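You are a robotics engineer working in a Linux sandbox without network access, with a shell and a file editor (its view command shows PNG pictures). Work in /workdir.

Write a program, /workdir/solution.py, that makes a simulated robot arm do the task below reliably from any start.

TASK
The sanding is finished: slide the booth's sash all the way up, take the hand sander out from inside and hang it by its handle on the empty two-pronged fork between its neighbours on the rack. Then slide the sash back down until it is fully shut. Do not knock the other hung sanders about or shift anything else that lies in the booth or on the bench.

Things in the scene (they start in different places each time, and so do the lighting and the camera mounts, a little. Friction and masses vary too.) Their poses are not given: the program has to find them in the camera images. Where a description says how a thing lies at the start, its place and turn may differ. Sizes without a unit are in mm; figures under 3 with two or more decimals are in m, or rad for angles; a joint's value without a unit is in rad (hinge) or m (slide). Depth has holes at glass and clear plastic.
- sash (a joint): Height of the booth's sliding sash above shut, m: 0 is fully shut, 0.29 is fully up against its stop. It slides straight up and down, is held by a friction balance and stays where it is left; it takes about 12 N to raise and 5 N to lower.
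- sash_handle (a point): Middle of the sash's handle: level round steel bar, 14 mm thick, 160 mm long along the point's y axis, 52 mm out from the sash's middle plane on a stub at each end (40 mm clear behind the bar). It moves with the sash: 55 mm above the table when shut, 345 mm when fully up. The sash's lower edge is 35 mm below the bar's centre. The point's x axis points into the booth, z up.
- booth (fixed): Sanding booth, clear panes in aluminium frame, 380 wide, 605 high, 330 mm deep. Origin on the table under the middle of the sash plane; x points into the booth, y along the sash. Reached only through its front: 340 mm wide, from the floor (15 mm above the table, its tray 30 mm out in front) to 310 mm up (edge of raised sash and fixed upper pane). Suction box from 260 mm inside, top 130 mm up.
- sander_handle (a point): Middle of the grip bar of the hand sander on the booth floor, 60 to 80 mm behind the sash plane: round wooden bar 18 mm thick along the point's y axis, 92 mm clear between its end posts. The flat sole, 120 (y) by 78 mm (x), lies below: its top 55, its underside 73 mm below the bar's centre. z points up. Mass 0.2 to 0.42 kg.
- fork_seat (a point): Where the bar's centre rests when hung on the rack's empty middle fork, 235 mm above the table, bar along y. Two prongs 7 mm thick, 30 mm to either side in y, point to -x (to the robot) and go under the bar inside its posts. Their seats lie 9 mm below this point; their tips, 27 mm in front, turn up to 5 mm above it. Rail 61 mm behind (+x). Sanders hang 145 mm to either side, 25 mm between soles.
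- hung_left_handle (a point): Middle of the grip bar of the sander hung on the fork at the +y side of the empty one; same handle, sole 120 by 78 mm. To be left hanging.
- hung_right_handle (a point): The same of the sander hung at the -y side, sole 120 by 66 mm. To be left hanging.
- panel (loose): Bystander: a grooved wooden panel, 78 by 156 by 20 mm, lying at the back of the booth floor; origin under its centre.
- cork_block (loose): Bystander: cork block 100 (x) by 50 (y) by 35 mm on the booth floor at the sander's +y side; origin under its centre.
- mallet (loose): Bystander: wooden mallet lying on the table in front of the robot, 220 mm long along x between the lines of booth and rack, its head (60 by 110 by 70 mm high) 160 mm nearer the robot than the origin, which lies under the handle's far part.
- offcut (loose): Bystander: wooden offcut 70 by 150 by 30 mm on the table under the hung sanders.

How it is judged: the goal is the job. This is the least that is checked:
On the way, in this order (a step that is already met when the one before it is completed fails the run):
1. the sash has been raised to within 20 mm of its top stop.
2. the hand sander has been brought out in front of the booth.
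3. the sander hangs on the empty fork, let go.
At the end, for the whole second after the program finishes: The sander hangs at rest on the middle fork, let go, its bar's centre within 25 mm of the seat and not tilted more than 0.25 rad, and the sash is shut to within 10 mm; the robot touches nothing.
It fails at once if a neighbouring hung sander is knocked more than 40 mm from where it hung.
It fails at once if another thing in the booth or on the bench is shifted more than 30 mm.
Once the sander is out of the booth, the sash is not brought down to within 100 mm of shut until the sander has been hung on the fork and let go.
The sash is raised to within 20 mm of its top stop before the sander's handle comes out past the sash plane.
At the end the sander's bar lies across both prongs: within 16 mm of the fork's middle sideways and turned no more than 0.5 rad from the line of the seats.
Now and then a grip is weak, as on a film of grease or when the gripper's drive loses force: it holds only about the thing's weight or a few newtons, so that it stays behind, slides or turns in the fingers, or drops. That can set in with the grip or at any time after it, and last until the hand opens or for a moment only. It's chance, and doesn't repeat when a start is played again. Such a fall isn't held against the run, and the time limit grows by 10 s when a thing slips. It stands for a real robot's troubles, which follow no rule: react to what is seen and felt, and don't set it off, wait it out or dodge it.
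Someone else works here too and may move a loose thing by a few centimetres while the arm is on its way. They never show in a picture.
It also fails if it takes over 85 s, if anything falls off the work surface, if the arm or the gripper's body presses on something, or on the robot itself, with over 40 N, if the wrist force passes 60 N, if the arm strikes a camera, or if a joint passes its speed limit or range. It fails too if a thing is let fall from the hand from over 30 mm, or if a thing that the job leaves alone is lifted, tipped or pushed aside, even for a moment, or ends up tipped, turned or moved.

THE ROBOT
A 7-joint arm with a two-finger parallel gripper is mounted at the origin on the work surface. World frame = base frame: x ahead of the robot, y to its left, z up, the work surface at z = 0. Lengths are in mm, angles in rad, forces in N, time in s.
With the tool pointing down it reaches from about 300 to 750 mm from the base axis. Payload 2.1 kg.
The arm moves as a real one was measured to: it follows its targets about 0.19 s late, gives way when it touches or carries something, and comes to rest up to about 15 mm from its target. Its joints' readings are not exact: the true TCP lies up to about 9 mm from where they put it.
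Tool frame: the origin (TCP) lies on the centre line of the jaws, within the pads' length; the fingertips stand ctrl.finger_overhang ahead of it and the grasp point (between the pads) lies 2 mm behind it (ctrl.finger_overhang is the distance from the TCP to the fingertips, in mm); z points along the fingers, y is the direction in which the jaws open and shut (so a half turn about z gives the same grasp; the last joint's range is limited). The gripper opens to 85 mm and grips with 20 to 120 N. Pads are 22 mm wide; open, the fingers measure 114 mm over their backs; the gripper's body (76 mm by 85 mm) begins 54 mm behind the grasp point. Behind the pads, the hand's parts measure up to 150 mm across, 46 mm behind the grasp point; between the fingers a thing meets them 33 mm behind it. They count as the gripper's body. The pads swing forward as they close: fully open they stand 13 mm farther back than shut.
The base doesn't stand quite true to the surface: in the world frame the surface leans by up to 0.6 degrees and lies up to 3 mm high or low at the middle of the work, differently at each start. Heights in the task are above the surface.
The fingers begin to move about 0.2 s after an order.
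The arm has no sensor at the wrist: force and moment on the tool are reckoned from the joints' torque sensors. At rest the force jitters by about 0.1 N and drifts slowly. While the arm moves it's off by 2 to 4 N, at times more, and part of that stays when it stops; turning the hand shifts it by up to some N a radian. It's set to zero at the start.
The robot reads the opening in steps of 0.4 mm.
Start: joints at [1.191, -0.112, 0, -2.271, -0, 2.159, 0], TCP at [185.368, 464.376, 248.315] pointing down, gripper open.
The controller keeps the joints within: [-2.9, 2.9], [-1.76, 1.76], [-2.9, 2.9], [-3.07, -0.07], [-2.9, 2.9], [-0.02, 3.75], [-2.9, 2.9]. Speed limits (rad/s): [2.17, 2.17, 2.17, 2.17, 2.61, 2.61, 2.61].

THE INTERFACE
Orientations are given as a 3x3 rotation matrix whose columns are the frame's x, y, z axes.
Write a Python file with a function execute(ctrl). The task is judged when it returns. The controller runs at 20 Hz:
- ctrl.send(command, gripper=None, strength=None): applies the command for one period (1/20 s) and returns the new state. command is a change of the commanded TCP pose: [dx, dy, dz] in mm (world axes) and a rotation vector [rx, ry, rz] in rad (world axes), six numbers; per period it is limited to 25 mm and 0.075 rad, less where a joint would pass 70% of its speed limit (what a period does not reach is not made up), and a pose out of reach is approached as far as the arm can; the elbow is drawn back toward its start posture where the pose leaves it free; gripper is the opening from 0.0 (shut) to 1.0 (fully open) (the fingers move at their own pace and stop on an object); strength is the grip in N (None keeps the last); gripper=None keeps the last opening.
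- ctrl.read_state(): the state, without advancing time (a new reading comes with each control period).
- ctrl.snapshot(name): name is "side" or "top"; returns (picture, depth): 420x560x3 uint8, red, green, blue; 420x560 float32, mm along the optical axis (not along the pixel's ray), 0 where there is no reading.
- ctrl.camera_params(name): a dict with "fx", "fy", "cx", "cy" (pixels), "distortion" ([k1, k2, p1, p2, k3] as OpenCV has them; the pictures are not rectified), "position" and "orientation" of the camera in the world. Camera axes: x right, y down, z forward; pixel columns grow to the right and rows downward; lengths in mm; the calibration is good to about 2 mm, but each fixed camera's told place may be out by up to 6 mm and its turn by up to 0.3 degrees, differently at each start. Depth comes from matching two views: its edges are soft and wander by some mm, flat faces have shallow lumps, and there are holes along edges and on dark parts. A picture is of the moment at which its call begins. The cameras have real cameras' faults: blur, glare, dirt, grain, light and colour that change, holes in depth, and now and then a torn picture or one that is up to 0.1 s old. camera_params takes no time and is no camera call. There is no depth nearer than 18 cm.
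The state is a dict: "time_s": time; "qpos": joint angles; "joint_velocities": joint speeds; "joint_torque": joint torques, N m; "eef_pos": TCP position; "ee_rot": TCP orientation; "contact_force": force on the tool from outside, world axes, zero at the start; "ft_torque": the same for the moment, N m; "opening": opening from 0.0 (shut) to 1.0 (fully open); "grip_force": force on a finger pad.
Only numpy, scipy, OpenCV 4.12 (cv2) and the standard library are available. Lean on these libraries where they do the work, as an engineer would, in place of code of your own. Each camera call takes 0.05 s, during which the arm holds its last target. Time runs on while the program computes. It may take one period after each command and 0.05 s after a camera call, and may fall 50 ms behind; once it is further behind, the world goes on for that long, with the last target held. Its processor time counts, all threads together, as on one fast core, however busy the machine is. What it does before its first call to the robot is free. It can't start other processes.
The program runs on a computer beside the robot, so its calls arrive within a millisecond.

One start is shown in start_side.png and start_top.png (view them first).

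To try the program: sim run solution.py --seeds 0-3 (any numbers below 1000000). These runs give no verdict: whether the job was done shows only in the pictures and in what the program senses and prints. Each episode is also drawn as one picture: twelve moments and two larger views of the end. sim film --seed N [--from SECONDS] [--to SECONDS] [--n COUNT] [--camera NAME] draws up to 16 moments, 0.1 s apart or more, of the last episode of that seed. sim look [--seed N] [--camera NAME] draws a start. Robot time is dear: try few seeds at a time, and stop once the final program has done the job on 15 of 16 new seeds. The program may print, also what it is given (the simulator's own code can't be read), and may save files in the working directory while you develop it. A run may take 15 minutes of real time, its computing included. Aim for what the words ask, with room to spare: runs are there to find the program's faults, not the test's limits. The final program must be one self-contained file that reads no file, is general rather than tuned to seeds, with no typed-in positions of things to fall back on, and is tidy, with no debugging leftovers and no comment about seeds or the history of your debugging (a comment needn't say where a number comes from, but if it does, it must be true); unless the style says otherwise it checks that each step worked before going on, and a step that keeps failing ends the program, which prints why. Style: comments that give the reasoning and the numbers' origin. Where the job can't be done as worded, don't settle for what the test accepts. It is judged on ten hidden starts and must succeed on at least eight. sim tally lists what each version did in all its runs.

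View /workdir/start_side.png

View /workdir/start_top.png

```bash
cd /workdir; ls -la; sim --help; sim run --help; sim look --help; sim film --help; nproc; python3 -c "import matplotlib; print(matplotlib.__version__)"
```

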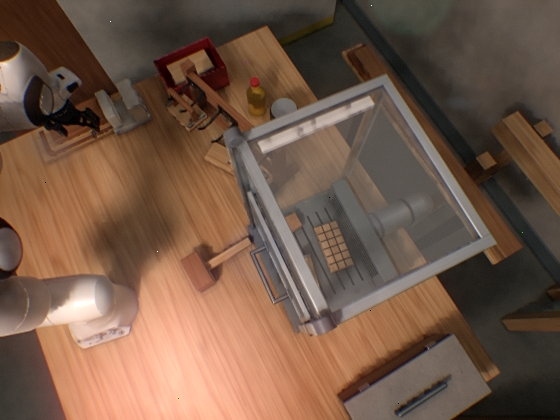

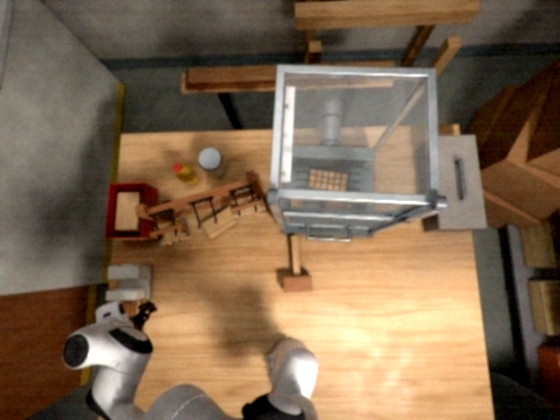

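```text
total 664
drwxr-xr-x  3 agent agent   4096 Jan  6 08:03 .
drwxr-xr-x 23 root  root    4096 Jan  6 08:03 ..
drwxr-xr-x  2 agent agent   4096 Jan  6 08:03 pics
-rw-r--r--  1 agent agent 336578 Jan  1  1970 start_side.png
-rw-r--r--  1 agent agent 326567 Jan  1  1970 start_top.png
usage: sim [-h] {run,look,film,tally} ...

positional arguments:
  {run,look,film,tally}

options:
  -h, --help            show this help message and exit
usage: sim run [-h] [--seeds SEEDS] [--film] program

positional arguments:
  program

options:
  -h, --help     show this help message and exit
  --seeds SEEDS
  --film
usage: sim look [-h] [--seed SEED] [--camera CAMERA]

options:
  -h, --help       show this help message and exit
  --seed SEED
  --camera CAMERA
usage: sim film [-h] [--seed SEED] [--from START] [--to STOP] [--n N]
                [--camera CAMERA]

options:
  -h, --help       show this help message and exit
  --seed SEED
  --from START
  --to STOP
  --n N
  --camera CAMERA
4
Traceback (most recent call last):
  File "<string>", line 1, in <module>
    import matplotlib; print(matplotlib.__version__)
    ^^^^^^^^^^^^^^^^^
ModuleNotFoundError: No module named 'matplotlib'
```

```bash
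cd /workdir; mkdir -p data; cat > grab.py <<'E'
import numpy as np, pickle, time
def execute(ctrl):
    out={'state':ctrl.read_state(),'fo':ctrl.finger_overhang}
    for n in ('side','top'):
        out[n]=dict(p=ctrl.camera_params(n),s=[ctrl.snapshot(n) for _ in range(5)])
        print(n,out[n]['p'])
    print(out['state'],out['fo'],[a for a in dir(ctrl) if a[0]!='_'])
    pickle.dump(out,open('data/g_%d.pkl'%int(time.time()*1000),'wb'))
E
for s in 0 1 2 3 4 5; do sim run grab.py --seeds $s > data/log$s.txt; mv data/g_*.pkl data/s$s.pkl; done; cat data/log0.txt data/log1.txt; ls data pics; sim tally
```

```text
seed 0: ran (1.8 s)
  peaks (forces smoothed over 0.04 s; joint_speed as a share of its limit): {'wrist_N': 0.08, 'joint_speed': 0.0}
  printed:
    side {'fx': 378.0991666666667, 'fy': 377.6208333333334, 'cx': 283.57166666666666, 'cy': 209.75083333333333, 'distortion': array([-0.0562 ,  0.06441,  0.0006 ,  0.00081, -0.02084]), 'position': array([ 416.42010185, -332.24926442, 1228.73212551]), 'orientation': array([[ 0.8592307 , -0.48512108,  0.16241964],
           [-0.51157531, -0.81249416,  0.27954237],
           [-0.00364689, -0.32328127, -0.9462959 ]])}
    top {'fx': 307.7666666666667, 'fy': 307.7666666666667, 'cx': 283.56, 'cy': 205.74333333333334, 'distortion': array([0., 0., 0., 0., 0.]), 'position': array([ 366.27570735,  -19.10428136, 1273.62943788]), 'orientation': array([[-0.02572754, -0.97829062,  0.20563452],
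           [-0.99963885,  0.0267739 ,  0.00230703],
           [-0.00776258, -0.2055009 , -0.97862614]])}
    {'time_s': 0.0, 'qpos': array([ 1.19099200e+00, -1.12577372e-01, -2.13161609e-05, -2.27015351e+00,
           -2.33788224e-07,  2.15947872e+00,  1.50429669e-05]), 'joint_velocities': array([-1.28971771e-03, -1.55987577e-04, -8.09502419e-04,  6.63881084e-05,
            8.73564511e-04,  2.14609458e-03,  1.02683519e-04]), 'joint_torque': array([-9.95537156e-02, -2.59469444e+01, -1.57067394e-01,  2.21677291e+01,
            5.71998523e-01,  2.35181213e+00,  5.43831714e-03]), 'eef_pos': array([185.536899  , 464.76011   , 249.12163823]), 'ee_rot': array([[ 3.70771602e-01,  9.28723815e-01,  7.03354626e-04],
           [ 9.28722132e-01, -3.70772270e-01,  1.76779881e-03],
           [ 1.90258125e-03, -2.22859019e-06, -9.99998190e-01]]), 'contact_force': array([0., 0., 0.]), 'ft_torque': array([-0.00175702, -0.0011365 , -0.00264283]), 'grip_force': 0.0, 'opening': 1.0001053864168619} 17.0 ['MotionError', 'camera_params', 'finger_overhang', 'read_state', 'send', 'snapshot']
1 run
seed 1: ran (1.8 s)
  peaks (forces smoothed over 0.04 s; joint_speed as a share of its limit): {'wrist_N': 0.08, 'joint_speed': 0.0}
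  printed:
    side {'fx': 378.0991666666667, 'fy': 377.6208333333334, 'cx': 283.57166666666666, 'cy': 209.75083333333333, 'distortion': array([-0.0562 ,  0.06441,  0.0006 ,  0.00081, -0.02084]), 'position': array([ 425.72057702, -310.05553754, 1244.79872985]), 'orientation': array([[ 0.84434244, -0.51385649,  0.15178061],
           [-0.53556647, -0.8009652 ,  0.2676253 ],
           [-0.01595001, -0.30725601, -0.95149322]])}
    top {'fx': 307.7666666666667, 'fy': 307.7666666666667, 'cx': 283.56, 'cy': 205.74333333333334, 'distortion': array([0., 0., 0., 0., 0.]), 'position': array([ 3.58376903e+02, -1.05213614e+00,  1.29455551e+03]), 'orientation': array([[-0.04068934, -0.97800815,  0.20455911],
           [-0.99914398,  0.04135532, -0.00102009],
           [-0.00746195, -0.20442551, -0.97885368]])}
    {'time_s': 0.0, 'qpos': array([ 1.19100168e+00, -1.12561688e-01, -3.43507052e-06, -2.27016298e+00,
            2.42904615e-06,  2.15950691e+00, -4.01974728e-06]), 'joint_velocities': array([-0.00113909, -0.000489  ,  0.00137393,  0.00079417,  0.00060677,
            0.0008441 ,  0.00066551]), 'joint_torque': array([-2.44358444e-01, -2.56802217e+01, -2.98834663e-01,  2.23015562e+01,
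            6.17431712e-01,  2.38918256e+00,  5.80148221e-03]), 'eef_pos': array([185.52471203, 464.76739971, 249.11198753]), 'ee_rot': array([[ 3.70729773e-01,  9.28740513e-01,  7.04244010e-04],
           [ 9.28738825e-01, -3.70730442e-01,  1.77072273e-03],
           [ 1.90562663e-03, -2.40088202e-06, -9.99998184e-01]]), 'contact_force': array([0., 0., 0.]), 'ft_torque': array([ 0.00260797, -0.00596692,  0.00176537]), 'grip_force': 0.0, 'opening': 1.0001053864168619} 17.0 ['MotionError', 'camera_params', 'finger_overhang', 'read_state', 'send', 'snapshot']
1 run
data:
log0.txt
log1.txt
log2.txt
log3.txt
log4.txt
log5.txt
s0.pkl
s1.pkl
s2.pkl
s3.pkl
s4.pkl
s5.pkl

pics:
version 1, grab.py: 6 runs, on seeds 0-5; peak wrist force 0 N, highest fall 0 mm, largest shift of a thing to be left alone 0 mm
The program as it stands hasn't run.
```

```bash
cd /workdir; cat > vis.py <<'E'
import numpy as np, cv2, pickle
def load(s): return pickle.load(open(f'data/s{s}.pkl','rb'))
def cloud(p,d):
    K=np.array([[p['fx'],0,p['cx']],[0,p['fy'],p['cy']],[0,0,1]])
    u,v=np.meshgrid(np.arange(560.),np.arange(420.))
    n=cv2.undistortPoints(np.stack([u,v],-1).reshape(-1,1,2),K,np.array(p['distortion'],float)).reshape(420,560,2)
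    P=np.dstack([n,np.ones((420,560))])*d[...,None]
    return P@np.array(p['orientation']).T+p['position']
def med(c):
    D=np.array([x[1] for x in c['s']]); D[D==0]=np.nan
    import warnings; warnings.simplefilter('ignore')
    return np.median([x[0] for x in c['s']],0).astype(np.uint8),np.nan_to_num(np.nanmedian(D,0))
if __name__=='__main__':
  for s in range(6):
    o=load(s); rows=[]
    for n,(a,b,c,e) in (('side',(130,430,50,350)),('top',(130,460,30,330))):
        im,d=med(o[n]); P=cloud(o[n]['p'],d)
        h=cv2.applyColorMap(np.clip((P[...,2]+20)/400*255,0,255).astype(np.uint8),cv2.COLORMAP_TURBO); h[d==0]=0
        r=np.hstack([im[c:e,a:a+320,::-1],h[c:e,a:a+320]])
        rows.append(cv2.resize(r,None,fx=2.7,fy=2.7,interpolation=cv2.INTER_CUBIC))
    cv2.imwrite(f'pics/v{s}.png',np.vstack(rows))
E
python3 vis.py
```

View /workdir/pics/v0.png

View /workdir/pics/v1.png

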